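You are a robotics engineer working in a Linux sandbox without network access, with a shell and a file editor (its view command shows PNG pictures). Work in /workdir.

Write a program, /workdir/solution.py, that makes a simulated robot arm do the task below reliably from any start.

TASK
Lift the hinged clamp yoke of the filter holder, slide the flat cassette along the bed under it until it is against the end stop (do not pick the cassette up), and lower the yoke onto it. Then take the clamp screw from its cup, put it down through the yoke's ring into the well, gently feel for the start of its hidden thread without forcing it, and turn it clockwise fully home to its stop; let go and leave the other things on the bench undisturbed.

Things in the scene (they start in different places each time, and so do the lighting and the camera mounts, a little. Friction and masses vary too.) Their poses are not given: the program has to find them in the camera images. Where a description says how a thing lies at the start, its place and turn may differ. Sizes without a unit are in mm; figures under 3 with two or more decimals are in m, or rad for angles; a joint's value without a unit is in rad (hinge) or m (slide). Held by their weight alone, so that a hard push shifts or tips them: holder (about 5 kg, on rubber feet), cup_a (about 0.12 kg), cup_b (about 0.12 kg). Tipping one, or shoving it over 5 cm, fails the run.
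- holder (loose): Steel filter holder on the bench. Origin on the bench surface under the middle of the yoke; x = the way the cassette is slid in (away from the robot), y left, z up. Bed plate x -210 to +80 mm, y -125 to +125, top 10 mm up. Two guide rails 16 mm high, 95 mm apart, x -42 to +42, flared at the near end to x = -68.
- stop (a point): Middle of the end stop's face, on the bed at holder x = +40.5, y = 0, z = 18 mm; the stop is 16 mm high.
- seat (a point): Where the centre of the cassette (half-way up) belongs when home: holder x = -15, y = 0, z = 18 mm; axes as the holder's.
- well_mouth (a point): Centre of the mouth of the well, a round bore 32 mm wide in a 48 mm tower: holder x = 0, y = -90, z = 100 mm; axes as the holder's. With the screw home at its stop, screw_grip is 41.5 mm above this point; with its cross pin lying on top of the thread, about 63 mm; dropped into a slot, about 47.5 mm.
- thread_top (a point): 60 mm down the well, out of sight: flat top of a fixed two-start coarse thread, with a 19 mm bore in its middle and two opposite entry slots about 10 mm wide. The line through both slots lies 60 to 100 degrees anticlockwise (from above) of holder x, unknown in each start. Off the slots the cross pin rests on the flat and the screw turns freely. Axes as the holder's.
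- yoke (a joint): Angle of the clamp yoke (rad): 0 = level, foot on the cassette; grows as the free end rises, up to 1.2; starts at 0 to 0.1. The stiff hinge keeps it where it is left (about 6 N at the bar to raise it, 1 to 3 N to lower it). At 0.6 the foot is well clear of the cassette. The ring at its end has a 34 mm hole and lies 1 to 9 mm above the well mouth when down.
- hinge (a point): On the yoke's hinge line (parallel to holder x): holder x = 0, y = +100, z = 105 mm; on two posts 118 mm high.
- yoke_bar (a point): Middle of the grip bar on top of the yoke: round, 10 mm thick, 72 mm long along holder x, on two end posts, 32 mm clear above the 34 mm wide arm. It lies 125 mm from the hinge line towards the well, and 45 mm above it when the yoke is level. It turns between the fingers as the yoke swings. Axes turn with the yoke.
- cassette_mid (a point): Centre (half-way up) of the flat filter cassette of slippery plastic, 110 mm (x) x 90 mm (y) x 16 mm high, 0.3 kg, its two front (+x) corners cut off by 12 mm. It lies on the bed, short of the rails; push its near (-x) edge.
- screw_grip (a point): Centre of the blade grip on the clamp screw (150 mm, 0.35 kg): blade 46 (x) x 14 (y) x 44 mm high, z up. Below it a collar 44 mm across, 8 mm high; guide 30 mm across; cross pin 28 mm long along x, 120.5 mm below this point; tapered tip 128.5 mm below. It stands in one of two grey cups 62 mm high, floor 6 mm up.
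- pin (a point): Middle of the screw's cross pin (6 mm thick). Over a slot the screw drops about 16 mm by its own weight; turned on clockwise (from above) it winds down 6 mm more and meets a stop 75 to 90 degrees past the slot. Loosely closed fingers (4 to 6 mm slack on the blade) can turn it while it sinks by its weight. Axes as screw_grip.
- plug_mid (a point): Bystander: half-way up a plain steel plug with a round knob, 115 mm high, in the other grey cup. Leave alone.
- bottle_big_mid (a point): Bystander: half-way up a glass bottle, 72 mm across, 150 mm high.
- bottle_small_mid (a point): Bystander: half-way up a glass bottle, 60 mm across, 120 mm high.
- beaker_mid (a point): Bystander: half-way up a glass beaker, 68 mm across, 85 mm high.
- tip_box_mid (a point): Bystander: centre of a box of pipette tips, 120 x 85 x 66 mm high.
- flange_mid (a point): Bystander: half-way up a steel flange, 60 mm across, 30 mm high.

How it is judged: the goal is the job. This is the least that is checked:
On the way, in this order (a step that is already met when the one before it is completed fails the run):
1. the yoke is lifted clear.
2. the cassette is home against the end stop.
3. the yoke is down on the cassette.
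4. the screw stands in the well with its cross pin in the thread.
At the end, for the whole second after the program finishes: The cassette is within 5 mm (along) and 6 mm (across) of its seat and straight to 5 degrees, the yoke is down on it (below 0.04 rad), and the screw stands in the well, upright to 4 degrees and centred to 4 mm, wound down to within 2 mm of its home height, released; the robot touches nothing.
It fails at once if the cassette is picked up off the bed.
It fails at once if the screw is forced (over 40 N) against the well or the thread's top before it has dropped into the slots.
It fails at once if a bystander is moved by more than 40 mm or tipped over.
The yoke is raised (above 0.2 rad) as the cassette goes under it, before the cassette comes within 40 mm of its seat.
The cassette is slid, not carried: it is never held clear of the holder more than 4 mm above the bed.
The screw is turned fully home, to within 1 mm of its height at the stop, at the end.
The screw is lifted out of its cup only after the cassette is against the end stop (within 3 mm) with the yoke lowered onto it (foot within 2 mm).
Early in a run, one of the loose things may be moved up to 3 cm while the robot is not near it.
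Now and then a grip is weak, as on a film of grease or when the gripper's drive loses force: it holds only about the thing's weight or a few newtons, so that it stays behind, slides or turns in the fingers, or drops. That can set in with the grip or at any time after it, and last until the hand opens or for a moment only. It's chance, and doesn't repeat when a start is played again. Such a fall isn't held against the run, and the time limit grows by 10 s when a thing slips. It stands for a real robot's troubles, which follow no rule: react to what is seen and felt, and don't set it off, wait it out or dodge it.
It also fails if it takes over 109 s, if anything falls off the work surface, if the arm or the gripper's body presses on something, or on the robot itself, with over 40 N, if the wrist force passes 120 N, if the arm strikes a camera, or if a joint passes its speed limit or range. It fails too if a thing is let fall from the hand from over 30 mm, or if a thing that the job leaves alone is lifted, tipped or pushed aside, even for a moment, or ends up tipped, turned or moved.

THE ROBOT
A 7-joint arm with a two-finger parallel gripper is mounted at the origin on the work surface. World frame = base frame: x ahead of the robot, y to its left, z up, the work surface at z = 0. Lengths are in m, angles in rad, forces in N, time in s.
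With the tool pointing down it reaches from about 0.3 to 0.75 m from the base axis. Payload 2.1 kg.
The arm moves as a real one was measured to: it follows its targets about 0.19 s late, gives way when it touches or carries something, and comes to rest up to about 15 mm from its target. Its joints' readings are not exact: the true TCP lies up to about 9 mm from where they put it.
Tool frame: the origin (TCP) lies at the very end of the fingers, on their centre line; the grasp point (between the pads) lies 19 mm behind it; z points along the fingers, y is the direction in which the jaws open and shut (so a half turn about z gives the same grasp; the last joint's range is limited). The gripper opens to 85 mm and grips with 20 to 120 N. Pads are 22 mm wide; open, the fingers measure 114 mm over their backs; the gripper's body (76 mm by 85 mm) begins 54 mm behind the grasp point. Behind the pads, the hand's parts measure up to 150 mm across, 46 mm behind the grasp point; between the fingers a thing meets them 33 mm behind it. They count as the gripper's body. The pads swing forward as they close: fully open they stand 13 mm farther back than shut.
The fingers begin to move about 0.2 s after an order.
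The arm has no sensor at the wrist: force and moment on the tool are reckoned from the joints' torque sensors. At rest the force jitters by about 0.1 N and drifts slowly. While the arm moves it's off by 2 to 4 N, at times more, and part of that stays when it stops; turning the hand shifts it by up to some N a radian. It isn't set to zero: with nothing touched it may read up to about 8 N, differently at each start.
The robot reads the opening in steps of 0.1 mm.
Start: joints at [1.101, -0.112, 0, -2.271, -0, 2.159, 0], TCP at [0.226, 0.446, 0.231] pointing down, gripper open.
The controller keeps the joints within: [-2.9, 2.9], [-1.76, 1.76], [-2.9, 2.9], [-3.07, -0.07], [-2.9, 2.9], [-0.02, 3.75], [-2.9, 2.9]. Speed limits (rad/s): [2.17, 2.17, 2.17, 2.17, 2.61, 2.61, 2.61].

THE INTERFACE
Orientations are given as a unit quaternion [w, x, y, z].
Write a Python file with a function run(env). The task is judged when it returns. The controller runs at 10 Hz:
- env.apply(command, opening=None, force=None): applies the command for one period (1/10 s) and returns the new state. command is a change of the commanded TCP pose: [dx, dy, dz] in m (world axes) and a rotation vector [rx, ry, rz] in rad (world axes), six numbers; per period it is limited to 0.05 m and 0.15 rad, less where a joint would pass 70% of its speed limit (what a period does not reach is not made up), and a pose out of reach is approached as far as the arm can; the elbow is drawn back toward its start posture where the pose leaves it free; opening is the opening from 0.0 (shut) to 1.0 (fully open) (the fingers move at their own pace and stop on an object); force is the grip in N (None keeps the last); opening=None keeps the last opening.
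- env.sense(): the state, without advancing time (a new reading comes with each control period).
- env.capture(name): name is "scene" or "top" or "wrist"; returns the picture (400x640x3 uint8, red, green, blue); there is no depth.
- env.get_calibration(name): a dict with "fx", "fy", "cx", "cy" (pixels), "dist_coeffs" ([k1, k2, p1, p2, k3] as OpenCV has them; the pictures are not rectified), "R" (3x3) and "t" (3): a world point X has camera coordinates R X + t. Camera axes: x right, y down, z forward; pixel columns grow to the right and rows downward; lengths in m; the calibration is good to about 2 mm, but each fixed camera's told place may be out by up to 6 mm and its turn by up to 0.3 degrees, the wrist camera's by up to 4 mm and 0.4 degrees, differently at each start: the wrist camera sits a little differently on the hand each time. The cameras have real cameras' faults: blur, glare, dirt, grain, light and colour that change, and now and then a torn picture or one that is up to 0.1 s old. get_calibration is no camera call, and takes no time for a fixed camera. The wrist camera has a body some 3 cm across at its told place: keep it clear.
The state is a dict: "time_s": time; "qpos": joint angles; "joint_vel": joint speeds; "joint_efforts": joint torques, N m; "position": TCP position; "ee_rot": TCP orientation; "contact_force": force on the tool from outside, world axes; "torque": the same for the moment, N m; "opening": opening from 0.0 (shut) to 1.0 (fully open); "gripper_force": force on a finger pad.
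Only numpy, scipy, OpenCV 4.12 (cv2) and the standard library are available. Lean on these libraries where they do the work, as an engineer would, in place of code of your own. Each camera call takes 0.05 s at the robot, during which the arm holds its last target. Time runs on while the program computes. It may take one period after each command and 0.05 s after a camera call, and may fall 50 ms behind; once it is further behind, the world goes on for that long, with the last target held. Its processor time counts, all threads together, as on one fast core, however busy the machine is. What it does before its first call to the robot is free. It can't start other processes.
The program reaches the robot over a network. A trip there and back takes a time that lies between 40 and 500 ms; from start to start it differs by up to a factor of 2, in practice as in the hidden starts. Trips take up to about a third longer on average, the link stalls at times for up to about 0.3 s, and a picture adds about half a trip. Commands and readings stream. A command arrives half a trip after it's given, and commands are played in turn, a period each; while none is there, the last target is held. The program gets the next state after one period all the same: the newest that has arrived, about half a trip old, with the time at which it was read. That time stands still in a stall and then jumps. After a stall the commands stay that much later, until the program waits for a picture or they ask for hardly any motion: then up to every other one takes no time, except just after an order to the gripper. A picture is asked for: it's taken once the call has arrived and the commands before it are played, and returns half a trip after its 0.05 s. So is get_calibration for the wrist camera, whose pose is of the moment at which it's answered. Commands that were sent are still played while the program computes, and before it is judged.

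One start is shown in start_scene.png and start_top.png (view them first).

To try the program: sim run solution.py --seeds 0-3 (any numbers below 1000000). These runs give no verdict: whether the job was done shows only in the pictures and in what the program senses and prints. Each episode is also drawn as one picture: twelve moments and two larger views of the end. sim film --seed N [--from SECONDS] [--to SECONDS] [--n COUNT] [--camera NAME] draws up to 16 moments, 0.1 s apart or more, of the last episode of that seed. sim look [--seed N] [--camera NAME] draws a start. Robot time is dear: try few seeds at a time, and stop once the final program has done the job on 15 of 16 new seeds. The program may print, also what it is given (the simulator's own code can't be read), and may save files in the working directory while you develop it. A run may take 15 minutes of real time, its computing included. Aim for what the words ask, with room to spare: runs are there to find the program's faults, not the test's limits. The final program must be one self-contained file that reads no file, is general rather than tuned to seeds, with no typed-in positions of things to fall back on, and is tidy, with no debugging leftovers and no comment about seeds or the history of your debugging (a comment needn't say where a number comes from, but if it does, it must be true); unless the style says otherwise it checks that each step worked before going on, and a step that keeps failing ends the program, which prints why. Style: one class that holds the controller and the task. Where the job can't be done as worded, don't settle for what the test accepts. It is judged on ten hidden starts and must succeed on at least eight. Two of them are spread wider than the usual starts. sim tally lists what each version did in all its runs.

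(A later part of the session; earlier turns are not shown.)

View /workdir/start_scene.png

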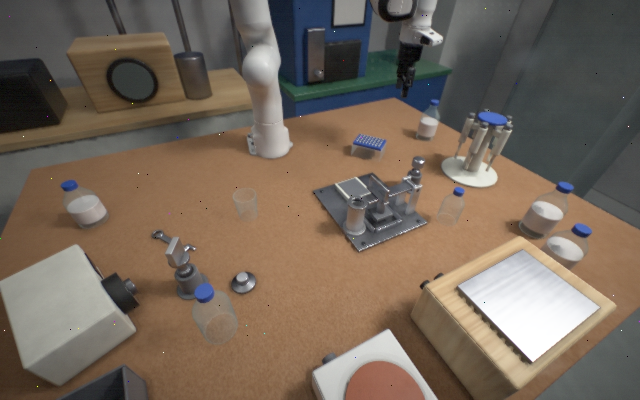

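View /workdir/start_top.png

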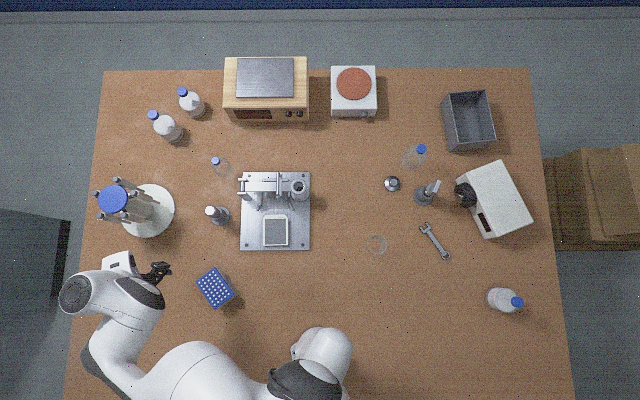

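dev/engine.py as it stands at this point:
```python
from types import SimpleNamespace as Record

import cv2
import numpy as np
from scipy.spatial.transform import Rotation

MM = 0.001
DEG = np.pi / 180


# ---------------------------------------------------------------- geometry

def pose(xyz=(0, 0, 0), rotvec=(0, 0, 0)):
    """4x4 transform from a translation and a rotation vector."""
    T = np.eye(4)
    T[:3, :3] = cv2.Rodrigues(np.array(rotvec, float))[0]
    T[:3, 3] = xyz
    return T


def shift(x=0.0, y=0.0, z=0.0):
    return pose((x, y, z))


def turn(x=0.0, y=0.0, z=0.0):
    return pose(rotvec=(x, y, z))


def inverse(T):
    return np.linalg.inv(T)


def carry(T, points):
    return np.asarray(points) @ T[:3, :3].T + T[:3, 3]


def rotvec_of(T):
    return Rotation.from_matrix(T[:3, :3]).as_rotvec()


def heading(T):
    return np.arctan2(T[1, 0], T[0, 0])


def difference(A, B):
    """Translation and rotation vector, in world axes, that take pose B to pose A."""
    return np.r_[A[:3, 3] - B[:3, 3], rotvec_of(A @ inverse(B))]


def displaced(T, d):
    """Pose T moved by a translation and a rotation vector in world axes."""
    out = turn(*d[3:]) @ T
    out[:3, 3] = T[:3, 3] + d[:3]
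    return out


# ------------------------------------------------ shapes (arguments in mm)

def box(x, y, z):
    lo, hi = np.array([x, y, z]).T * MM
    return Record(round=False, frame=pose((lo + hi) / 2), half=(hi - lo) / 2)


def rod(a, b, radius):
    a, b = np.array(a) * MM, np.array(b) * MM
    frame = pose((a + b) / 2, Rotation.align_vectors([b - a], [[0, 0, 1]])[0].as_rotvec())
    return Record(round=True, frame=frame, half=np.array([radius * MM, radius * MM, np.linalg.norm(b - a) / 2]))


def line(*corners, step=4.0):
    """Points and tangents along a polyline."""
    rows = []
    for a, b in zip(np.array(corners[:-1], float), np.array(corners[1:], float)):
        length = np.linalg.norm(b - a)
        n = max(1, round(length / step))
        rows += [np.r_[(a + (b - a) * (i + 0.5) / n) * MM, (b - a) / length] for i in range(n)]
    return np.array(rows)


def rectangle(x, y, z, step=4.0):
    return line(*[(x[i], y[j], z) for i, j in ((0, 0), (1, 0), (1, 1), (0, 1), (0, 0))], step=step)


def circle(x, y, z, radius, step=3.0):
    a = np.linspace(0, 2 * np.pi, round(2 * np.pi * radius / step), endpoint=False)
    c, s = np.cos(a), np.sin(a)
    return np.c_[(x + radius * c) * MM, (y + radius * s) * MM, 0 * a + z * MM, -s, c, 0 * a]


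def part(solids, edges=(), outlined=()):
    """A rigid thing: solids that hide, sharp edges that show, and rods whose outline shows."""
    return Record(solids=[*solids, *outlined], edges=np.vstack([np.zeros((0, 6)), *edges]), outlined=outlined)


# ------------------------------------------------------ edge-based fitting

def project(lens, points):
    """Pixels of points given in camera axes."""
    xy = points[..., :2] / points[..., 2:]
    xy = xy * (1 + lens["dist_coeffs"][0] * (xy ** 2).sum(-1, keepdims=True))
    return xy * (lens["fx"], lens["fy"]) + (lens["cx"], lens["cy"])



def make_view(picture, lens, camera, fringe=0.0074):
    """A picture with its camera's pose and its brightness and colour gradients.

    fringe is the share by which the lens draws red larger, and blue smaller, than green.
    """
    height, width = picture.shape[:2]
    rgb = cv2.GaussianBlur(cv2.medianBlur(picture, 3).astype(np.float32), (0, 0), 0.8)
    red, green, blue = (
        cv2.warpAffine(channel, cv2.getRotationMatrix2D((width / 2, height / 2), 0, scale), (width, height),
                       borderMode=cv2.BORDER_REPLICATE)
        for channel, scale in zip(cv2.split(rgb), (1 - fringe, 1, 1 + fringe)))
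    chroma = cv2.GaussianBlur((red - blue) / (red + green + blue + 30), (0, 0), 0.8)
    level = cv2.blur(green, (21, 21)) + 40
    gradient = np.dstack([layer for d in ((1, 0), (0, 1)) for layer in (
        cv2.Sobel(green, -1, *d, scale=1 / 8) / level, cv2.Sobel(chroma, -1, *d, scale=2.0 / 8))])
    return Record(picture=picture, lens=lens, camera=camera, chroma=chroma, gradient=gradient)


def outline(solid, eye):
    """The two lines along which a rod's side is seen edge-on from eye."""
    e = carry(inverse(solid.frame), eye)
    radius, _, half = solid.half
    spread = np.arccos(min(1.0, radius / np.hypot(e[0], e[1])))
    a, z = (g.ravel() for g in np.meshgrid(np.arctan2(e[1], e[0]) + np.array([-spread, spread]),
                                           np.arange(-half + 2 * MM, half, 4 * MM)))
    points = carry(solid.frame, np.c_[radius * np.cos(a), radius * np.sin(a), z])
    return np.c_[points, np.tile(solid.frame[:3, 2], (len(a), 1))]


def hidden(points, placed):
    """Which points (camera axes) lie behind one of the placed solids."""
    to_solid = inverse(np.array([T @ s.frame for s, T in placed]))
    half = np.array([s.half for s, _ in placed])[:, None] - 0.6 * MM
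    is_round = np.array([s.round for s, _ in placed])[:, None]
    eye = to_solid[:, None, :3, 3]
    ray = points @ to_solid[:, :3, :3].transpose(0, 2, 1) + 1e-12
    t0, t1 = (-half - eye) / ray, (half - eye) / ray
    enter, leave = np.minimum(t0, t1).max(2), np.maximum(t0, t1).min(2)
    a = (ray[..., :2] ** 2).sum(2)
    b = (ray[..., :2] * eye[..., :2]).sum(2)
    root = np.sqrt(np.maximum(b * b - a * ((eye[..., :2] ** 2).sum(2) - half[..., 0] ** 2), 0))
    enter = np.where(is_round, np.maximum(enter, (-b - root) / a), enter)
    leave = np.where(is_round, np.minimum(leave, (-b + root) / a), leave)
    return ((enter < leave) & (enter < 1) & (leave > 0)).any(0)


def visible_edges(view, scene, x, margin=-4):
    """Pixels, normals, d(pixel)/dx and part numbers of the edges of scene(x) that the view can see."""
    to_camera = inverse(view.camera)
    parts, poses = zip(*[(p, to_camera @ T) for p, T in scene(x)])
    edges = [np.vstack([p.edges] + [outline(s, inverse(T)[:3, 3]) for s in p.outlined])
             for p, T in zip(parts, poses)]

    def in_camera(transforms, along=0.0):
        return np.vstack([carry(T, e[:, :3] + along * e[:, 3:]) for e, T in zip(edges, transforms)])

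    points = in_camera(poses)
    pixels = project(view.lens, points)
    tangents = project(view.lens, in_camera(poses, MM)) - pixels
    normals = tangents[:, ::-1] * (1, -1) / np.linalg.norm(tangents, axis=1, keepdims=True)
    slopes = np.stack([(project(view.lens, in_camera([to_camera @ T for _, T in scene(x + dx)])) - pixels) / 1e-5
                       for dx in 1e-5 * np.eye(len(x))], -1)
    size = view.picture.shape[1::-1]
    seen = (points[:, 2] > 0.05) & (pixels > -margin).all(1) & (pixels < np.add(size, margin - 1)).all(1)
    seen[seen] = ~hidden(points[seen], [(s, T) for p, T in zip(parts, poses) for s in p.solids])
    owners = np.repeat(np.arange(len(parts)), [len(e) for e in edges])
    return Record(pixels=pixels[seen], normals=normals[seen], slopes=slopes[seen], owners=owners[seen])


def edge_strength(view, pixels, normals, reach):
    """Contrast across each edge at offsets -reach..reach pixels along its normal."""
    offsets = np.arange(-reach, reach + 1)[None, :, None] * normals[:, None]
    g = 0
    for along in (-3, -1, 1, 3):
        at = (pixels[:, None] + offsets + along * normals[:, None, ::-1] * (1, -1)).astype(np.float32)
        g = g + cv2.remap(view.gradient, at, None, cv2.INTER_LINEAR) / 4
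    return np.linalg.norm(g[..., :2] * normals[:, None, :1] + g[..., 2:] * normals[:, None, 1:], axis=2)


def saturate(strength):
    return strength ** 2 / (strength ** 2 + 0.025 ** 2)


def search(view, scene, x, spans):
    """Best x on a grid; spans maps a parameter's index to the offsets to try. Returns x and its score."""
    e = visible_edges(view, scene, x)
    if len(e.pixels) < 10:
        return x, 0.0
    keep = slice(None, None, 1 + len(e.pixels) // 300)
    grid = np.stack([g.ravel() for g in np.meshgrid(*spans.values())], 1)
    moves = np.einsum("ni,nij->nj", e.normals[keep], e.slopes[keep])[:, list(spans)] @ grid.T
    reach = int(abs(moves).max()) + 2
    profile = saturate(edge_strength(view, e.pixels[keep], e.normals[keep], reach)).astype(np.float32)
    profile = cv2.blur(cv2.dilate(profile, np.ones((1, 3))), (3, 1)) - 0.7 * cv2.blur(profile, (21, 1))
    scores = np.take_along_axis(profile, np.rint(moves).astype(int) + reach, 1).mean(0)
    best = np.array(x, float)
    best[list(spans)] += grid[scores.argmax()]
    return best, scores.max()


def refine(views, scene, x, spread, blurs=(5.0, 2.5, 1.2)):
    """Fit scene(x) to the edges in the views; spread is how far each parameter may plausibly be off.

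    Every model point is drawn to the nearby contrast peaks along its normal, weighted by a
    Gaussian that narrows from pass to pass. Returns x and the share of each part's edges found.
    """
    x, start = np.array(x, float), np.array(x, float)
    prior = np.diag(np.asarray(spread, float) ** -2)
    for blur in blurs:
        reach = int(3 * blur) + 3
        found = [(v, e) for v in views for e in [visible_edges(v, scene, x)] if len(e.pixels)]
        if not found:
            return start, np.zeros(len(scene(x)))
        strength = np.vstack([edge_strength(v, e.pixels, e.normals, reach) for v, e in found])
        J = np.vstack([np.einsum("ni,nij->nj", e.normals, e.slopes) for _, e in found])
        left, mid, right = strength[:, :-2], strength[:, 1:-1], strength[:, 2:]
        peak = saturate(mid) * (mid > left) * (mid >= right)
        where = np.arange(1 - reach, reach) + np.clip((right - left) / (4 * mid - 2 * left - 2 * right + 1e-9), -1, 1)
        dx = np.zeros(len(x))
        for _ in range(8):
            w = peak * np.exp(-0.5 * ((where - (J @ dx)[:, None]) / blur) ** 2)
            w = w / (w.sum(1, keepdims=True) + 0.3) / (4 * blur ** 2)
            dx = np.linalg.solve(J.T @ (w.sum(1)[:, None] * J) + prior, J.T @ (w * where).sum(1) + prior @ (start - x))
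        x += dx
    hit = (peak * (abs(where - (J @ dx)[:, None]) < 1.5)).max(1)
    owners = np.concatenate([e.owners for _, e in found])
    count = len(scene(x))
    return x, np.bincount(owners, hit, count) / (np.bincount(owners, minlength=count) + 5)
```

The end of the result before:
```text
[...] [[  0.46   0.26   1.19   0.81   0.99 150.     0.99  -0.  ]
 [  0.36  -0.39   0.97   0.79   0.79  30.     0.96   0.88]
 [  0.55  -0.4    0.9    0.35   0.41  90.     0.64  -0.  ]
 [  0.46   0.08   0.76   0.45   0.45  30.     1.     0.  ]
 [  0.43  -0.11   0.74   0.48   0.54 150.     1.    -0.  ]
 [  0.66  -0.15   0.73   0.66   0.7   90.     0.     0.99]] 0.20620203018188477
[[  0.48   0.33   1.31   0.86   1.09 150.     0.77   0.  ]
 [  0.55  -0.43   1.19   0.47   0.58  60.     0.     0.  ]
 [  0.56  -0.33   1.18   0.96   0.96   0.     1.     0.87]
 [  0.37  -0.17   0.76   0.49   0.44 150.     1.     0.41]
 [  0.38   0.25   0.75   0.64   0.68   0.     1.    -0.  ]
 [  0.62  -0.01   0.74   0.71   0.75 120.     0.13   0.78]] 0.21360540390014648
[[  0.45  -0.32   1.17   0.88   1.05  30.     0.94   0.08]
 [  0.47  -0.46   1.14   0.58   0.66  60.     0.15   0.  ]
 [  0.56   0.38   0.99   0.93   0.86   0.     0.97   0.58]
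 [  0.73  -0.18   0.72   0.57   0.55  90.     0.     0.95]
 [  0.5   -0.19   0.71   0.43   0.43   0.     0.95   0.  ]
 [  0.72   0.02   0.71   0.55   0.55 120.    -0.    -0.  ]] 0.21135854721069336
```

```bash
cd /workdir; cat > dev/head.py <<'E'
"""Load a cassette into a filter holder and clamp it with the screw.

The fixed cameras find things roughly. The wrist camera finds them exactly, by fitting models of
their edges to its pictures. The arm is soft, so the controller feeds its friction and the expected
loads forward and trims what is left.
"""
from collections import deque
from functools import lru_cache
from types import SimpleNamespace as Record

import cv2
import numpy as np
from scipy.optimize import least_squares
from scipy.spatial.transform import Rotation

E
cat > dev/tail.py <<'E'


# ----------------------------------------------------- models of the things

HOLDER = part(
    [box((-210, 80), (-125, 125), (2, 10)), rod((0, -90, 10), (0, -90, 16), 34),
     box((19, 29), (86, 114), (10, 118)), box((-29, -19), (86, 114), (10, 118))],
    [rectangle((-209.5, 79.5), (-124.5, 124.5), 10, 5), circle(0, -90, 16, 34),
     *[circle(x, y, 11, 6.1) for x in (-190, 65) for y in (-100, 100)],
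     rectangle((19.2, 28.7), (86, 114), 118), rectangle((-28.7, -19.2), (86, 114), 118),
     *[line((-68, k * 61.5, 26), (-42, k * 47.7, 26), (42, k * 47.7, 26), step=6) for k in (1, -1)],
     *[line((-65, k * 66, 26), (-40, k * 53.2, 26), (42, k * 53.2, 26), step=6) for k in (1, -1)]],
    [rod((0, -90, 16), (0, -90, 100), 24)])
YOKE = part(  # origin on the hinge line
    [box((-17, 17), (-165, -8), (-4, 4.5)), rod((0, -190, -4), (0, -190, 4.3), 27.3),
     box((-42, 42), (-134, -116), (4, 9)), box((-25, 25), (-130, -70), (-79, -75)),
     rod((0, -100, -75), (0, -100, -4), 10), *[rod((x, -125, 9), (x, -125, 45), 5) for x in (-36, 36)]],
    [circle(0, -190, 4.3, 27.3), circle(0, -190, 4.3, 17, 2), rectangle((-41.7, 41.7), (-133.7, -116.3), 9),
     *[line((x, -10, 4.5), (x, -165, 4.5)) for x in (-17, 17)]],
    [rod((-36, -125, 45), (36, -125, 45), 5)])
CASSETTE = part(
    [box((-55, 43), (-45, 45), (-8, 8)), box((43, 55), (-33, 33), (-8, 8))],
    [line(*[(x, y, 8) for x, y in ((-55, -45), (43, -45), (55, -33), (55, 33), (43, 45), (-55, 45), (-55, -45))]),
     rectangle((-51, 39), (-37, 37), 8)])
CUP = part(
    [rod((0, 0, 0), (0, 0, 5), 36)],
    [circle(0, 0, 5, 36), circle(0, 0, 62, 24.2), circle(0, 0, 62, 17)],
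    [rod((0, 0, 5), (0, 0, 62), 24.2)])
PLUG = part([], [circle(0, 0, 120, 19.6)], [rod((0, 0, 95), (0, 0, 120), 19.6)])  # origin under its cup
SCREW = part(  # origin at the centre of the blade
    [box((-23, 23), (-7, 7), (-22, 22)), rod((0, 0, -30), (0, 0, -22), 22), rod((0, 0, -100), (0, 0, -62), 15)],
    [rectangle((-22.4, 22.4), (-6.4, 6.4), 22, 2), rectangle((-23, 23), (-7, 7), -22, 3), circle(0, 0, -22, 22, 2),
     *[line((x, y, -22), (x, y, 22)) for x in (-22.5, 22.5) for y in (-7, 7)]])
FINGERTIPS = part(  # the outline of the open pads' ends
    [box((-11, 11), sorted((k * 42.5, k * 49.5)), (-50, -13)) for k in (1, -1)],
    [line((11, k * 42.5, -13), (-11, k * 42.5, -13), (-11, k * 49.5, -13), step=0.5) for k in (1, -1)])


def pad_setback(gap):
    """How far behind the TCP the fingers end (m) when they are gap apart."""
    return 0.0569 - np.sqrt(0.05715 ** 2 - (gap / 2 - 0.0055) ** 2)


@lru_cache(maxsize=None)
def fingers(gap_mm):
    """The fingers, as far as they hide things from the wrist camera."""
    inner, end = gap_mm / 2, -pad_setback(gap_mm * MM) / MM
    return part([box((-width, width), sorted((k * (inner - 0.8), k * (inner + thick))), (end - 70, end - back))
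                 for k in (1, -1) for width, thick, back in ((12, 9, -1), (15, 18, 9), (22, 40, 32))])


def yoke_pose(angle):
    return pose((0, 0.100, 0.105), (-angle, 0, 0))


def cassette_pose(x, y, yaw):
    return pose((x, y, 0.018), (0, 0, yaw))


# ------------------------------------- rough search with the fixed cameras

CELL = 0.004
BENCH_X, BENCH_Y = np.meshgrid(np.arange(0.1, 0.92, CELL), np.arange(-0.62, 0.62, CELL), indexing="ij")


def grey_map(view, height):
    """How grey (1) rather than bench-coloured (0) the view is, on a grid at this height above the bench."""
    small = cv2.resize(view.chroma, None, fx=1 / 8, fy=1 / 8, interpolation=cv2.INTER_AREA)
    small = cv2.morphologyEx(small, cv2.MORPH_CLOSE, cv2.getStructuringElement(cv2.MORPH_ELLIPSE, (13, 13)))
    bench = np.maximum(cv2.resize(cv2.GaussianBlur(small, (0, 0), 1.0), view.chroma.shape[::-1]), 0.03)
    grey = np.clip((0.85 - view.chroma / bench) / 0.55, 0, 1)
    grid = np.dstack([BENCH_X, BENCH_Y, np.full_like(BENCH_X, height)])
    return cv2.remap(grey, project(view.lens, carry(inverse(view.camera), grid)).astype(np.float32), None,
                     cv2.INTER_LINEAR)


def match(grey, *weighted_masks):
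    """Weighted sum of the mean greyness under each mask, for every place of the masks."""
    kernel = sum(weight * mask / mask.sum() for weight, mask in weighted_masks)
    return cv2.filter2D(grey, -1, kernel.astype(np.float32), borderType=cv2.BORDER_REPLICATE)


def spot_holder(top):
    """Pose of the holder's bed plate in the top view, and how well it matched."""
    grey = grey_map(top, 0.010)
    x, y = np.mgrid[-55:56, -55:56] * CELL
    in_reach = np.hypot(BENCH_X, BENCH_Y) < 0.75
    found = []
    for yaw in np.arange(-44, 45, 2) * DEG:
        c, s = np.cos(yaw), np.sin(yaw)
        d = np.maximum(abs(x * c + y * s) - 0.145, abs(y * c - x * s) - 0.125)
        score = in_reach * match(grey, (0.3, d < -0.03), (0.7, abs(d + 0.015) < 0.015), (-1, abs(d - 0.01) < 0.01))
        i = score.argmax()
        found.append((pose((BENCH_X.flat[i], BENCH_Y.flat[i], 0), (0, 0, yaw)) @ shift(0.065), score.flat[i]))
    return max(found, key=lambda f: f[1])


def spot_cups(top, side):
    """Poses of the cup-like things (turned as a blade in them seems to be), likeliest to hold the screw first."""
    r = np.hypot(*np.mgrid[-15:16, -15:16]) * CELL
    foot = sum(weight * match(grey_map(view, 0.005), (1, r < 0.035), (-1, abs(r - 0.049) < 0.007))
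               for weight, view in ((1.0, top), (0.6, side)))
    tall = match(grey_map(side, 0.150), (1, r < 0.010))
    foot[abs(np.hypot(BENCH_X, BENCH_Y) - 0.55) > 0.25] = 0
    nearby = dict.fromkeys((0, 1), np.arange(-12, 13, 2) * MM)
    found = []
    for _ in range(4):
        i = foot.argmax()
        place = np.array([BENCH_X.flat[i], BENCH_Y.flat[i]])

        def likeness(thing, in_cup):
            return sum(search(view, lambda x: [(CUP, shift(*x)), (thing, shift(*x) @ in_cup)], place, nearby)[1]
                       for view in (top, side))

        screw, yaw = max((likeness(SCREW, pose((0, 0, GRIP_IN_CUP), (0, 0, a))), a)
                         for a in np.arange(0, 180, 20) * DEG)
        rank = foot.flat[i] + 0.3 * tall.flat[i] + screw + 2 * (screw - likeness(PLUG, np.eye(4)))
        found.append((rank, pose((*place, 0), (0, 0, yaw))))
        foot[np.hypot(BENCH_X - place[0], BENCH_Y - place[1]) < 0.06] = 0
    return [cup for _, cup in sorted(found, key=lambda f: -f[0])]


# ------------------------------------------------------------------ the arm

LINKS = [turn(x=twist) @ shift(a, 0, d) for a, d, twist in (
    (0, 0.333, 0), (0, 0, -np.pi / 2), (0, 0.316, np.pi / 2), (0.0825, 0, np.pi / 2),
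    (-0.0825, 0.384, -np.pi / 2), (0, 0, np.pi / 2), (0.088, 0.107, np.pi / 2))]
FLANGE_TO_TCP = shift(z=0.1734)
JOINT_STIFFNESS = np.diag([40.0, 30, 50, 25, 35, 25, 10])
FLANGE_STIFFNESS = np.diag([430.0, 430, 430, 14.5, 14.5, 14.5])
FRICTION = np.array([0.2, 1.0, 0.2, 0.84, 0.85, 0.76, 0.34])    # N m
TORQUE_BIAS = np.array([0, -0.59, 0, -0.22, 0.09, -0.13, 0])    # N m
PERIOD = 0.1
LAG = 4             # periods from a command to the reading that shows it
FULL_GAP = 0.085
DOWN = turn(x=np.pi)


def joint_frames(q):
    frames = [np.eye(4)]
    for link, angle in zip(LINKS, q):
        frames.append(frames[-1] @ link @ turn(z=angle))
    return np.array(frames[1:])


def jacobian(frames, point):
    axes = frames[:, :3, 2]
    return np.vstack([np.cross(axes, point - frames[:, :3, 3]).T, axes.T])


def reading_error(q, wrist_offsets):
    """The true tool pose in the frame of the reported one, if joints 5 and 6 read low by wrist_offsets."""
    told, true = (joint_frames(a)[-1] @ FLANGE_TO_TCP for a in (q, q + np.r_[0, 0, 0, 0, wrist_offsets, 0]))
    return inverse(told) @ true


def ease(u):
    u = np.clip(u, 0, 1)
    return u * u * (3 - 2 * u)


def span(reach, step):
    return np.arange(-reach, reach + step / 2, step)


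# ------------------------------------------------------------------ the job

BAR = np.array([0, -0.125, 0.045])      # in the yoke's frame
WELL_MOUTH = shift(0, -0.090, 0.100)    # in the holder's frame
SEAT_X = -0.015
YOKE_RAISED = 0.78
GRIP_IN_CUP = 0.1345                    # heights of the blade's centre: above the bench, ...
GRIP_ON_THREAD, GRIP_IN_SLOT, GRIP_HOME = 0.063, 0.0475, 0.0415     # ... and above the well's mouth
GRIP_TO_TIP = 0.1285
BLADE_GAP = 0.014
SCREW_WEIGHT = 3.4
ATTEMPTS = 3
ALL, NONE, NOT_Z = np.ones(6), np.zeros(6), np.array([1, 1, 0, 1, 1, 1])


class FilterClampJob:
    """The arm's controller and the task. Steps that cannot be done raise RuntimeError."""

    def __init__(self, env):
        self.env = env
        self.wrist_offsets = np.zeros(2)
        self.read(env.sense())
        self.sent = self.reported                       # the pose last commanded
        self.goals = deque([self.tool] * (LAG + 3), maxlen=LAG + 3)
        self.trim = np.zeros(6)
        self.load = np.zeros(3)                         # force the tool is to exert
        self.lens = self.mount = None                   # the wrist camera
        self.level_views = []
        self.holder = None
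        self.yoke = 0.05
        self.cassette = np.array([-0.135, 0.0, 0.0])    # x, y, yaw on the holder
        self.cups = []
        self.screw = None
        self.in_hand = None                             # the screw's pose in the tool frame

    # ---- controller

    @property
    def goal(self):
        return self.goals[-1]

    def read(self, state):
        self.state = state
        self.reported = pose(state["position"], Rotation.from_quat(state["ee_rot"], scalar_first=True).as_rotvec())
        self.tool = self.reported @ reading_error(state["qpos"], self.wrist_offsets)
        self.gap = state["opening"] * FULL_GAP
        frames = joint_frames(state["qpos"])
        self.jacobian = jacobian(frames, state["position"])
        at_flange = jacobian(frames, frames[-1, :3, 3])
        self.compliance = self.jacobian @ inverse(JOINT_STIFFNESS + at_flange.T @ FLANGE_STIFFNESS @ at_flange)

    def tick(self, goal, servo=ALL, **gripper):
        """One period towards goal. Errors are corrected only along the world axes marked in servo."""
        step = difference(goal, self.goal)
        error = difference(self.goals[-LAG], self.tool) * servo
        recent = difference(goal, self.goals[0]) * servo
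        self.goals.append(goal)
        if np.linalg.norm(recent[:3]) > 0.012 or np.linalg.norm(recent[3:5]) > 0.03:
            error *= 0      # too fast to tell an error from the lag
            self.trim *= 1 - 0.1 * servo
        elif abs(recent[5]) > 0.03:
            error[5] = 0
        self.trim = np.clip(self.trim + 0.15 * error, -TRIM_LIMIT, TRIM_LIMIT)
        heading_of_joints = np.clip(np.linalg.pinv(self.jacobian) @ (step / 0.0005 + error / 0.002), -1, 1)
        torque = TORQUE_BIAS + 0.8 * FRICTION * heading_of_joints + self.jacobian[:3].T @ self.load
        target = displaced(goal @ inverse(self.tool) @ self.reported, self.compliance @ torque + self.trim)
        command = difference(target, self.sent)
        command /= max(1, np.linalg.norm(command[:3]) / 0.048, np.linalg.norm(command[3:]) / 0.145)
        self.sent = displaced(self.sent, command)
        self.read(self.env.apply(command, **gripper))

    def move(self, *waypoints, speed=0.3, servo=ALL, until=None):
        """Pass through the waypoints with rounded corners. Returns True if until() cut the move short."""
        start, legs, begin = self.goal, [], 0.0
        last_joint = self.state["qpos"][6]
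        for a, b in zip((start, *waypoints), waypoints):
            d = difference(b, a)
            last_joint += np.arctan2(b[1, 3], b[0, 3]) - np.arctan2(a[1, 3], a[0, 3])
            if abs(last_joint - d[5]) > np.pi:
                d[3:] *= 1 - 2 * np.pi / np.linalg.norm(d[3:])      # the other way round
            last_joint -= d[5]
            length, angle = np.linalg.norm(d[:3]), np.linalg.norm(d[3:])
            duration = max(1.5 * length / speed, 1.5 * angle / 1.25, np.sqrt(6 * length / 1.2), 2 * PERIOD)
            legs.append((d, begin, duration))
            end = begin + duration
            begin += 0.7 * duration
        for t in np.arange(PERIOD, max(b + d for _, b, d in legs) + PERIOD, PERIOD):
            goal = start
            for d, begin, duration in legs:
                goal = displaced(goal, d * ease((t - begin) / duration))
            self.tick(goal, servo)
            if until and until():
                return True
        return False

    def hold(self, seconds, servo=ALL):
        for _ in range(round(seconds / PERIOD)):
            self.tick(self.goal, servo)

    def settle(self, tolerance=None, timeout=1.5, servo=ALL, lever=0.0):
        """Wait until the arm rests and, if asked, the point lever beyond the TCP is within tolerance of its goal."""
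        for n in range(round(timeout / PERIOD)):
            self.tick(self.goal, servo)
            speed = np.linalg.norm(self.jacobian @ self.state["joint_vel"] * (1, 1, 1, 0.2, 0.2, 0.1))
            error = np.linalg.norm(difference(self.goal @ shift(z=lever), self.tool @ shift(z=lever))[:3] * servo[:3])
            if n >= LAG - 1 and speed < 0.006 and (tolerance is None or error < tolerance):
                return

    def set_gap(self, gap, force=None, servo=ALL, wait=True):
        """Order the fingers to a gap and, if asked, wait until they have stopped."""
        self.tick(self.goal, servo, opening=gap / FULL_GAP, force=force)
        before, resting = self.gap, 0
        for n in range(20 if wait else 0):
            last, time = self.gap, self.state["time_s"]
            self.tick(self.goal, servo)
            if self.state["time_s"] > time:
                resting = resting + 1 if abs(self.gap - last) < 0.3 * MM else 0
            if abs(self.gap - gap) < 0.7 * MM or (resting and (abs(self.gap - before) > MM or n > 9)):
                return

    # ---- seeing

    def fixed_view(self, name):
        lens = self.env.get_calibration(name)
        return make_view(self.env.capture(name), lens, camera_pose(lens), fringe=0.0)

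    def wrist_view(self):
        picture = self.env.capture("wrist")
        self.read(self.env.sense())
        return make_view(picture, self.lens, self.tool @ self.mount, fringe=0.0074)

    def hand(self):
        return fingers(round(self.gap / MM)), self.tool

    def calibrate_wrist_camera(self):
        """Correct the camera's told place on the hand by where it sees the open fingertips."""
        self.lens = self.env.get_calibration("wrist")
        self.mount = inverse(self.reported) @ camera_pose(self.lens)
        for _ in range(ATTEMPTS):
            view = self.wrist_view()

            def scene(x):
                return [(FINGERTIPS, self.tool @ pose(x[:3], x[3:]))]

            x, _ = search(view, scene, np.zeros(6), {0: span(8 * MM, MM / 2), 1: span(8 * MM, MM / 2),
                                                     2: span(8 * MM, MM)})
            x, seen = refine(view, scene, x, [4 * MM] * 3 + [0.2 * DEG] * 3)
            if seen[0] > 0.5:
                self.mount = inverse(pose(x[:3], x[3:])) @ self.mount
                return
        raise RuntimeError("the wrist camera does not see the fingertips")

    def survey(self):
        """Find the holder and the cups with the fixed cameras."""
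        for _ in range(ATTEMPTS):
            top = self.fixed_view("top")
            self.holder, score = spot_holder(top)
            if score > 0.5:
                self.cups = spot_cups(top, self.fixed_view("scene"))
                return
        raise RuntimeError("the holder is not in the top camera's picture")

    def holder_scene(self, x):
        """x: the holder's displacement (6), the yoke's angle, the cassette's x, y and yaw."""
        holder = self.holder @ pose(x[:3], x[3:6])
        return [(HOLDER, holder), (YOKE, holder @ yoke_pose(x[6])), (CASSETTE, holder @ cassette_pose(*x[7:10])),
                self.hand()]

    def look_at_holder(self, reach=6 * MM, yoke_angles=(), cassette_places=()):
        """Update the holder, yoke and cassette from a wrist picture; returns how much of each was seen.

        The holder is sought within reach of its last place, the yoke about each of yoke_angles and
        the cassette about each of cassette_places (x); without these they are taken to lie as before.
        """
        scene, first = self.holder_scene, not self.level_views
        for attempt in range(ATTEMPTS):
            view = self.wrist_view()
            x = np.r_[np.zeros(6), self.yoke, self.cassette]
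            area = span(reach, max(MM, reach / 30))
            x, _ = search(view, scene, x, {0: area, 1: area, 5: span(1.5 * reach, 0.015)}, parts=(0,))
            tilt = 1.5 * DEG if first else 0.2 * DEG
            spread = [5 * MM, 5 * MM, 5 * MM, tilt, tilt, DEG, FIXED, FIXED, FIXED, FIXED]
            x, _ = refine(view, scene, x, spread, (4, 2), parts=(0,))
            if len(yoke_angles):
                tilts = dict.fromkeys((3, 4), span(2 * DEG, 0.25 * DEG)) if first else {}
                x, _ = best(search(view, scene, np.r_[x[:6], a, x[7:]], {6: span(0.06, 0.004), **tilts}, parts=(1,))
                            for a in yoke_angles)
                spread[6] = 0.03
            if len(cassette_places):
                grid = {7: span(20 * MM, MM), 8: span(14 * MM, MM), 9: span(9 * DEG, 1.5 * DEG)}
                x, _ = best(search(view, scene, np.r_[x[:7], place, 0, 0], grid, parts=(2,))
                            for place in cassette_places)
                spread[7:] = 4 * MM, 4 * MM, 3 * DEG
            x, seen = refine(view, scene, x, spread)
            wanted = [True, len(yoke_angles) > 0, len(cassette_places) > 0, False]
            if seen[wanted].min() > SEEN:
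                self.holder, self.yoke, self.cassette = scene(x)[0][1], x[6], x[7:]
                self.level_the_world()
                return
            reach = max(reach, 45 * MM)
            self.hold(0.2)
        raise RuntimeError(f"the wrist camera cannot make out the holder, yoke and cassette: {seen[:3].round(2)}")

    def level_the_world(self):
        """Choose the wrist joints' offsets so that the holder looks level in all pictures so far."""
        self.level_views.append((self.state["qpos"], self.reported, inverse(self.tool) @ self.holder))

        def tilts(offsets):
            return np.ravel([(reported @ reading_error(q, offsets) @ holder)[:2, 2]
                             for q, reported, holder in self.level_views])

        self.wrist_offsets = least_squares(tilts, self.wrist_offsets, max_nfev=3).x
        before = self.tool
        self.read(self.state)
        change = self.tool @ inverse(before)
        self.goals.extend([change @ goal for goal in self.goals])
        holder = change @ self.holder
        self.holder = pose(holder[:3, 3], (0, 0, heading(holder)))

    def look_at_cup(self, cup, reach, yaws):
        """Poses of the cup near cup and of the screw in it, or None if there is no screw."""
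        def scene(x):
            base = cup @ pose(x[:3], (x[6], x[7], 0))
            screw = base @ pose((0, 0, 0.006), (x[3], x[4], 0)) @ pose((0, 0, GRIP_TO_TIP), (0, 0, x[5]))
            return [(CUP, base), (SCREW, screw), self.hand()]

        for _ in range(2):
            view = self.wrist_view()
            x, area = np.zeros(8), span(reach, 1.2 * MM)
            x, _ = search(view, scene, x, {0: area, 1: area}, parts=(0,))
            x, _ = refine(view, scene, x, [5 * MM, 5 * MM, 2 * MM] + [FIXED] * 5, (3, 2), parts=(0,))
            grid = {3: span(3 * DEG, 0.4 * DEG), 4: span(3 * DEG, 0.4 * DEG), 5: span(8 * DEG, 2 * DEG)}
            x, _ = best(search(view, scene, np.r_[x[:5], yaw, 0, 0], grid, parts=(1,)) for yaw in yaws)
            x, seen = refine(view, scene, x, [5 * MM, 5 * MM, 2 * MM, DEG, DEG, 5 * DEG, 0.2 * DEG, 0.2 * DEG])
            if min(seen[:2]) > SEEN:
                return scene(x)[0][1], scene(x)[1][1]
        return None

    # ---- the task

    def over_holder(self, x, y, z, lean=0.0):
        """Tool pose at this place on the holder, fingers down and leaning forward by lean."""
        return self.holder @ pose((x, y, z), (0, -lean, 0)) @ DOWN

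    def at_bar(self, angle, above=0.0):
        return self.over_holder(*carry(yoke_pose(angle), BAR) + (0, 0, above - 0.014))

    def swing_yoke(self, angle, pull):
        """Take the bar, swing the yoke to angle with a pull along its arc, let go and back off."""
        self.move(self.at_bar(self.yoke, 0.035), self.at_bar(self.yoke), speed=0.2)
        self.settle(3 * MM, 0.8)
        self.set_gap(0, force=30, servo=NONE)
        if abs(self.gap - 0.010) < 3 * MM:
            start, steps = self.yoke, 18
            for n in range(1, steps + 1):
                now = start + (angle - start) * ease(n / steps)
                tangent = np.cross((-1, 0, 0), yoke_pose(now)[:3, :3] @ BAR)
                self.load = self.holder[:3, :3] @ tangent / np.linalg.norm(tangent) * pull * min(1, n / 3)
                self.tick(self.at_bar(now), NONE)
            self.hold(0.4, NONE)
            self.load = np.zeros(3)
            self.yoke = max(angle, 0)
            self.move(self.at_bar(self.yoke), servo=NONE)
        self.set_gap(0.032, servo=NONE)

    def inspect_yoke(self, **sought):
        """Rise off the bar and measure the yoke's angle."""
        _, y, z = carry(yoke_pose(self.yoke), BAR)
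        self.move(self.at_bar(self.yoke, 0.045), self.over_holder(-0.035, y - 0.020 * self.yoke, z + 0.055))
        self.settle()
        self.look_at_holder(yoke_angles=np.arange(0, 1.05, 0.11), **sought)

    def raise_yoke(self):
        self.set_gap(0.040, wait=False)
        self.move(self.over_holder(-0.075, -0.020, 0.270), speed=0.4)
        self.settle()
        self.look_at_holder(50 * MM, yoke_angles=[0.05], cassette_places=[-0.150, -0.120])
        self.move(self.at_bar(self.yoke, 0.055) @ shift(-0.010))
        self.settle()
        self.look_at_holder(45 * MM, yoke_angles=[self.yoke])
        for _ in range(ATTEMPTS):
            self.swing_yoke(YOKE_RAISED, pull=6.0)
            self.inspect_yoke()
            if self.yoke > 0.62:
                return
        raise RuntimeError(f"the yoke will not stay up: it is at {self.yoke:.2f} rad")

    def behind_cassette(self, x, y, yaw, height=0.0):
        """Tool pose that touches the near edge of a cassette at this place; the hand leans away from the yoke."""
        edge = cassette_pose(x, y, yaw) @ shift(-0.055 - 0.011, 0, height - 0.001 - pad_setback(PUSH_GAP))
        lean = np.interp(x, (-0.125, -0.035), (0, 12 * DEG))
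        return self.holder @ edge @ turn(y=-lean) @ DOWN

    def slide_cassette(self):
        for _ in range(ATTEMPTS):
            self.set_gap(PUSH_GAP, wait=False)
            x, y, _ = self.cassette
            self.move(self.over_holder(min(x - 0.080, -0.130), y, 0.250), self.behind_cassette(x - 0.014, y, 0, 0.050))
            self.settle()
            self.look_at_holder(cassette_places=[x])
            x, y, yaw = self.cassette
            self.move(self.behind_cassette(x - 0.012, y, yaw / 2), speed=0.12)
            self.settle(2 * MM, 1.0)
            start, steps = x - 0.012, max(10, round((SEAT_X - x + 0.012) / 0.0045))
            for n in range(1, steps + 1):
                now = start + (SEAT_X + 0.002 - start) * (ease(n / steps) + n / steps) / 2
                askew = 1 - ease((now - x) / 0.035)
                self.load = self.holder[:3, 0] * 1.5 * ease((now - x) / 0.01)
                self.tick(self.behind_cassette(now, y * askew, yaw / 2 * askew), NONE)
            self.load = self.holder[:3, 0] * 5.0
            self.hold(0.7, NONE)
            self.load = np.zeros(3)
            self.cassette = np.array([SEAT_X, 0, 0])
            self.set_gap(0.032, servo=NONE, wait=False)
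            _, bar_y, bar_z = carry(yoke_pose(self.yoke), BAR)
            self.move(self.behind_cassette(SEAT_X - 0.025, 0, 0, 0.010), self.over_holder(-0.125, 0, 0.275, 6 * DEG),
                      self.over_holder(-0.035, bar_y - 0.015, bar_z + 0.055))
            self.settle()
            self.look_at_holder(yoke_angles=[self.yoke], cassette_places=[SEAT_X, -0.050, -0.085, -0.120])
            if abs(self.cassette[0] - SEAT_X) < 2 * MM:
                return
        raise RuntimeError(f"the cassette stops {(SEAT_X - self.cassette[0]) / MM:.0f} mm short of the end stop")

    def lower_yoke(self):
        for _ in range(ATTEMPTS):
            self.swing_yoke(-0.03, pull=-4.0)
            self.inspect_yoke()
            if self.yoke < 0.018:
                return
        raise RuntimeError(f"the yoke will not go down: it is at {self.yoke:.3f} rad")

    def grasp_frame(self, screw):
        """The screw's pose, turned half round if that suits the last joint and the way to the well better."""
        azimuth = np.arctan2(screw[1, 3], screw[0, 3])
        lowest = min(heading(self.holder) - 36 * DEG, azimuth - 35 * DEG)
        yaw = lowest + (heading(screw) - lowest) % np.pi
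        return screw if np.cos(yaw - heading(screw)) > 0 else screw @ turn(z=np.pi)

    def find_screw(self):
        """Look into the cups until one holds the screw."""
        self.set_gap(0.045, wait=False)
        for cup in self.cups[:3]:
            cup = self.grasp_frame(cup)
            self.move(cup @ shift(-0.025, 0, 0.235) @ DOWN, speed=0.4)
            self.settle()
            found = self.look_at_cup(cup, 48 * MM, np.arange(0, 180, 15) * DEG)
            if found:
                return found
        raise RuntimeError("no cup holds the screw")

    def pick_screw(self):
        cup, screw = self.find_screw()
        screw = self.grasp_frame(screw)
        cup = pose(cup[:3, 3], (0, 0, heading(screw)))
        self.move(cup @ shift(-0.010, 0, 0.180) @ DOWN)
        self.settle()
        cup, screw = self.look_at_cup(cup, 6 * MM, [0])
        grasp = screw @ shift(z=-GRASP_DEPTH) @ DOWN
        self.move(grasp @ shift(z=-0.045), grasp, speed=0.15)
        self.settle(1.2 * MM, 1.2)
        self.set_gap(0, force=80, servo=NONE)
        self.in_hand = inverse(self.tool) @ screw
        self.load = np.array([0, 0, SCREW_WEIGHT])
        self.wrist_view()
        self.move(shift(z=0.075) @ self.goal, speed=0.12)
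        self.move(shift(z=0.1) @ self.goal)
        self.settle()
        self.wrist_view()
        top = self.holder @ WELL_MOUTH @ turn(z=108 * DEG)
        self.move(top @ shift(z=0.195) @ DOWN, top @ shift(z=0.135) @ DOWN)
        self.settle(0.5 * MM, 3)
        self.wrist_view()
        self.env.capture("scene")
        self.move(top @ shift(0.03, 0, 0.145) @ DOWN)
        self.settle(0.5 * MM, 3)
        self.wrist_view()

    def run(self):
        self.calibrate_wrist_camera()
        self.survey()
        self.raise_yoke()
        self.slide_cassette()
        self.lower_yoke()
        self.pick_screw()


TRIM_LIMIT = np.array([0.008] * 3 + [0.03] * 3)
PUSH_GAP = 0.044
GRASP_DEPTH = 0.014
FIXED = 1e-6
SEEN = 0.35


def run(env):
    try:
        FilterClampJob(env).run()
    except RuntimeError as reason:
        print("Stopped:", reason)
E
python3 - <<'E'
s=open('/workdir/dev/engine.py').read()
s=s[s.index('MM = '):]
s=s.replace("def visible_edges(view, scene, x, margin=-4):","def visible_edges(view, scene, x, parts=None):")
s=s.replace('''    parts, poses = zip(*[(p, to_camera @ T) for p, T in scene(x)])''','''    things, poses = zip(*[(p, to_camera @ T) for p, T in scene(x)])''').replace("zip(parts, poses)","zip(things, poses)")
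s=s.replace('''    seen = (points[:, 2] > 0.05) & (pixels > -margin).all(1) & (pixels < np.add(size, margin - 1)).all(1)
''','''    owners = np.repeat(np.arange(len(things)), [len(e) for e in edges])
    seen = (points[:, 2] > 0.05) & (pixels > 4).all(1) & (pixels < np.subtract(size, 5)).all(1)
    if parts is not None:
        seen &= np.isin(owners, parts)
''').replace('''    owners = np.repeat(np.arange(len(parts)), [len(e) for e in edges])
''','')
s=s.replace("def search(view, scene, x, spans):","def search(view, scene, x, spans, parts=None):").replace("    e = visible_edges(view, scene, x)\n    if len","    e = visible_edges(view, scene, x, parts)\n    if len")
s=s.replace("def refine(views, scene, x, spread, blurs=(5.0, 2.5, 1.2)):","def best(results):\n    return max(results, key=lambda result: result[1])\n\n\ndef refine(view, scene, x, spread, blurs=(2.5, 1.6, 1.2), parts=None):")
s=s.replace('''        found = [(v, e) for v in views for e in [visible_edges(v, scene, x)] if len(e.pixels)]
        if not found:''','''        e = visible_edges(view, scene, x, parts)
        if len(e.pixels) == 0:''').replace("np.vstack([edge_strength(v, e.pixels, e.normals, reach) for v, e in found])","edge_strength(view, e.pixels, e.normals, reach)").replace('''np.vstack([np.einsum("ni,nij->nj", e.normals, e.slopes) for _, e in found])''','''np.einsum("ni,nij->nj", e.normals, e.slopes)''').replace("    owners = np.concatenate([e.owners for _, e in found])\n","").replace("np.bincount(owners, hit, count) / (np.bincount(owners,","np.bincount(e.owners, hit, count) / (np.bincount(e.owners,").replace("edges in the views","edges in the view")
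s=s.replace("def make_view(picture, lens, camera, fringe=0.0074):",'''def camera_pose(calibration):
    return inverse(np.vstack([np.c_[calibration["R"], calibration["t"]], (0, 0, 0, 1)]))


def make_view(picture, lens, camera, fringe):''').replace("\n\n\n\ndef camera_pose","\n\n\ndef camera_pose")
open('/workdir/solution.py','w').write(open('/workdir/dev/head.py').read()+s.rstrip('\n')+'\n'+open('/workdir/dev/tail.py').read())
E
cat > dev/wrap.py <<'E'

# ---- dev recorder (appended to solution.py)
import pickle as _pk, time as _tm, traceback as _tb, sys as _sys
_L=dict(log=[],pics=[],fits=[],ev=[]);_J=[None];_refine=refine
def _t(): return _J[0].state['time_s']
def refine(view,scene,x,spread,*a,**k):
    r=_refine(view,scene,x,spread,*a,**k)
    if k.get('parts') is None and not a:
        e=visible_edges(view,scene,r[0]);who=_sys._getframe(1).f_code.co_name+'<'+_sys._getframe(2).f_code.co_name
        _L['fits'].append(dict(t=_t(),pic=len(_L['pics'])-1,who=who,x=r[0],seen=r[1],pix=e.pixels,own=e.owners,cam=view.camera,poses=[T for _,T in scene(r[0])]))
    return r
class _Env:
    def __init__(s,e):s.e=e
    def sense(s):return s.e.sense()
    def get_calibration(s,n):
        c=s.e.get_calibration(n);_L['cal_'+n]=c;return c
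    def capture(s,n):
        im=s.e.capture(n);j=_J[0]
        _L['pics'].append(dict(cam=n,im=im,s=s.e.sense(),i=len(_L['log']),st={k:v for k,v in vars(j).items() if k in('holder','yoke','cassette','mount','wrist_offsets','in_hand','screw')}));return im
    def apply(s,c,**k):
        st=s.e.apply(c,**k);j=_J[0];f=_sys._getframe(2);w=[]
        while f and f.f_code.co_name!='run': w.append(f.f_code.co_name);f=f.f_back
        _L['log'].append(dict(s=st,goal=j.goal,sent=j.sent,tool=j.tool,trim=j.trim.copy(),k=k,who='<'.join(w),holder=j.holder,off=j.wrist_offsets,load=j.load));return st
def run(env):
    j=FilterClampJob(_Env(env));_J[0]=j
    try: j.run();_L['res']='OK'
    except RuntimeError as e: _L['res']='Stopped: %s'%e
    except Exception: _L['res']=_tb.format_exc()
    finally:
        _L['end']={n:env.capture(n) for n in ()}
        h=_L['pics'][1]['im'] if len(_L['pics'])>1 else 0
        name='/workdir/dev/logs/r_%d_%04d.pkl'%(_tm.time()%1e6,abs(_L['cal_top']['t'][0])*1e5%1e4)
        _pk.dump(_L,open(name,'wb'));print(_L.get('res'),name,'t=%.1f'%_t())
E
cat > dev/go.sh <<'E'
#!/bin/bash
cd /workdir; cat solution.py dev/wrap.py > dev/rec.py; sim run dev/rec.py --seeds $1 | grep -v "drawn\|printed:"
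E
chmod +x dev/go.sh
cat > dev/show.py <<'E'
import sys;sys.path.insert(0,'/workdir')
from solution import *
import pickle,glob,os
np.set_printoptions(precision=1,suppress=True,linewidth=220)
def load(k):
    f=sorted(glob.glob('/workdir/dev/logs/r_*%s*'%k),key=os.path.getmtime)[-1];return pickle.load(open(f,'rb'))
def tile(T,n):
    T=list(T)
    while len(T)%n:T.append(T[0]*0)
    return np.vstack([np.hstack(T[i:i+n]) for i in range(0,len(T),n)])
def overlay(im,pix,own,f,txt=''):
    im=cv2.resize((255*(im[...,::-1]/255.)**.8).astype(np.uint8),None,fx=f,fy=f,interpolation=cv2.INTER_CUBIC)
    for p,o in zip(pix,own):
        cv2.circle(im,tuple(np.rint(((p+.5)*f-.5)*16).astype(int)),16 if f>1.2 else 9,[(0,0,255),(0,200,0),(255,0,0),(255,0,255),(0,255,255)][o%5],-1,cv2.LINE_AA,4)
    cv2.putText(im,txt,(4,14),0,.5,(255,0,0),1);return im
def pics(L,sel=None,f=.8,n=4,out='a'):
    T=[];F={q['pic']:q for q in L['fits']}
    for i,p in enumerate(L['pics']):
        if (sel is None and p['cam']!='wrist') or (sel and i not in sel and i-len(L['pics']) not in sel):continue
        q=F.get(i,dict(pix=[],own=[]));T.append(overlay(p['im'],q['pix'],q['own'],f,'%d t=%.1f'%(i,p['s']['time_s'])))
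    cv2.imwrite('/workdir/dev/%s.png'%out,tile(T,n))
def fits(L):
    for q in L['fits']:print('%5.1f'%q['t'],q['pic'],q['who'],q['x']*1e3,np.round(q['seen']*100).astype(int))
def trace(L,t0,t1,step=1):
    G=L['log']
    for i,l in enumerate(G):
        s=l['s']
        if t0<=s['time_s']<=t1 and i%step==0:
            rep=pose(s['position'],Rotation.from_quat(s['ee_rot'],scalar_first=True).as_rotvec());tool=rep@reading_error(s['qpos'],l['off'])
            Hi=inverse(l['holder']);g=Hi@l['goal'];e=difference(Hi@tool,Hi@G[max(i-4,0)]['goal'])
            print('%5.2f'%s['time_s'],g[:3,3]*1e3,'%.0f'%(heading(g)/DEG),'e',e[:3]*1e3,e[3:]/DEG,'F',Hi[:3,:3]@s['contact_force'],'Mz %.2f gap %.1f gf %.0f'%(s['torque'][2],s['opening']*85,s['gripper_force']),l['who'][:28])
def phases(L):
    last=None;out=[]
    for l in L['log']:
        w=l['who'].split('<')[-1]
        if w!=last:out.append('%s@%.1f'%(w,l['s']['time_s']));last=w
    print(' '.join(out))
if __name__=='__main__':
    L=load(sys.argv[1]);exec(sys.argv[2])
E
python3 -c "import solution"; dev/go.sh 3
```

```text
seed 3: ran (54.38 s, 1.34 s of it while the program computed)
  peaks (forces smoothed over 0.04 s; joint_speed as a share of its limit): {'wrist_N': 8.9, 'joint_speed': 0.41}
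    OK /workdir/dev/logs/r_221089_1711.pkl t=53.0
1 run
```

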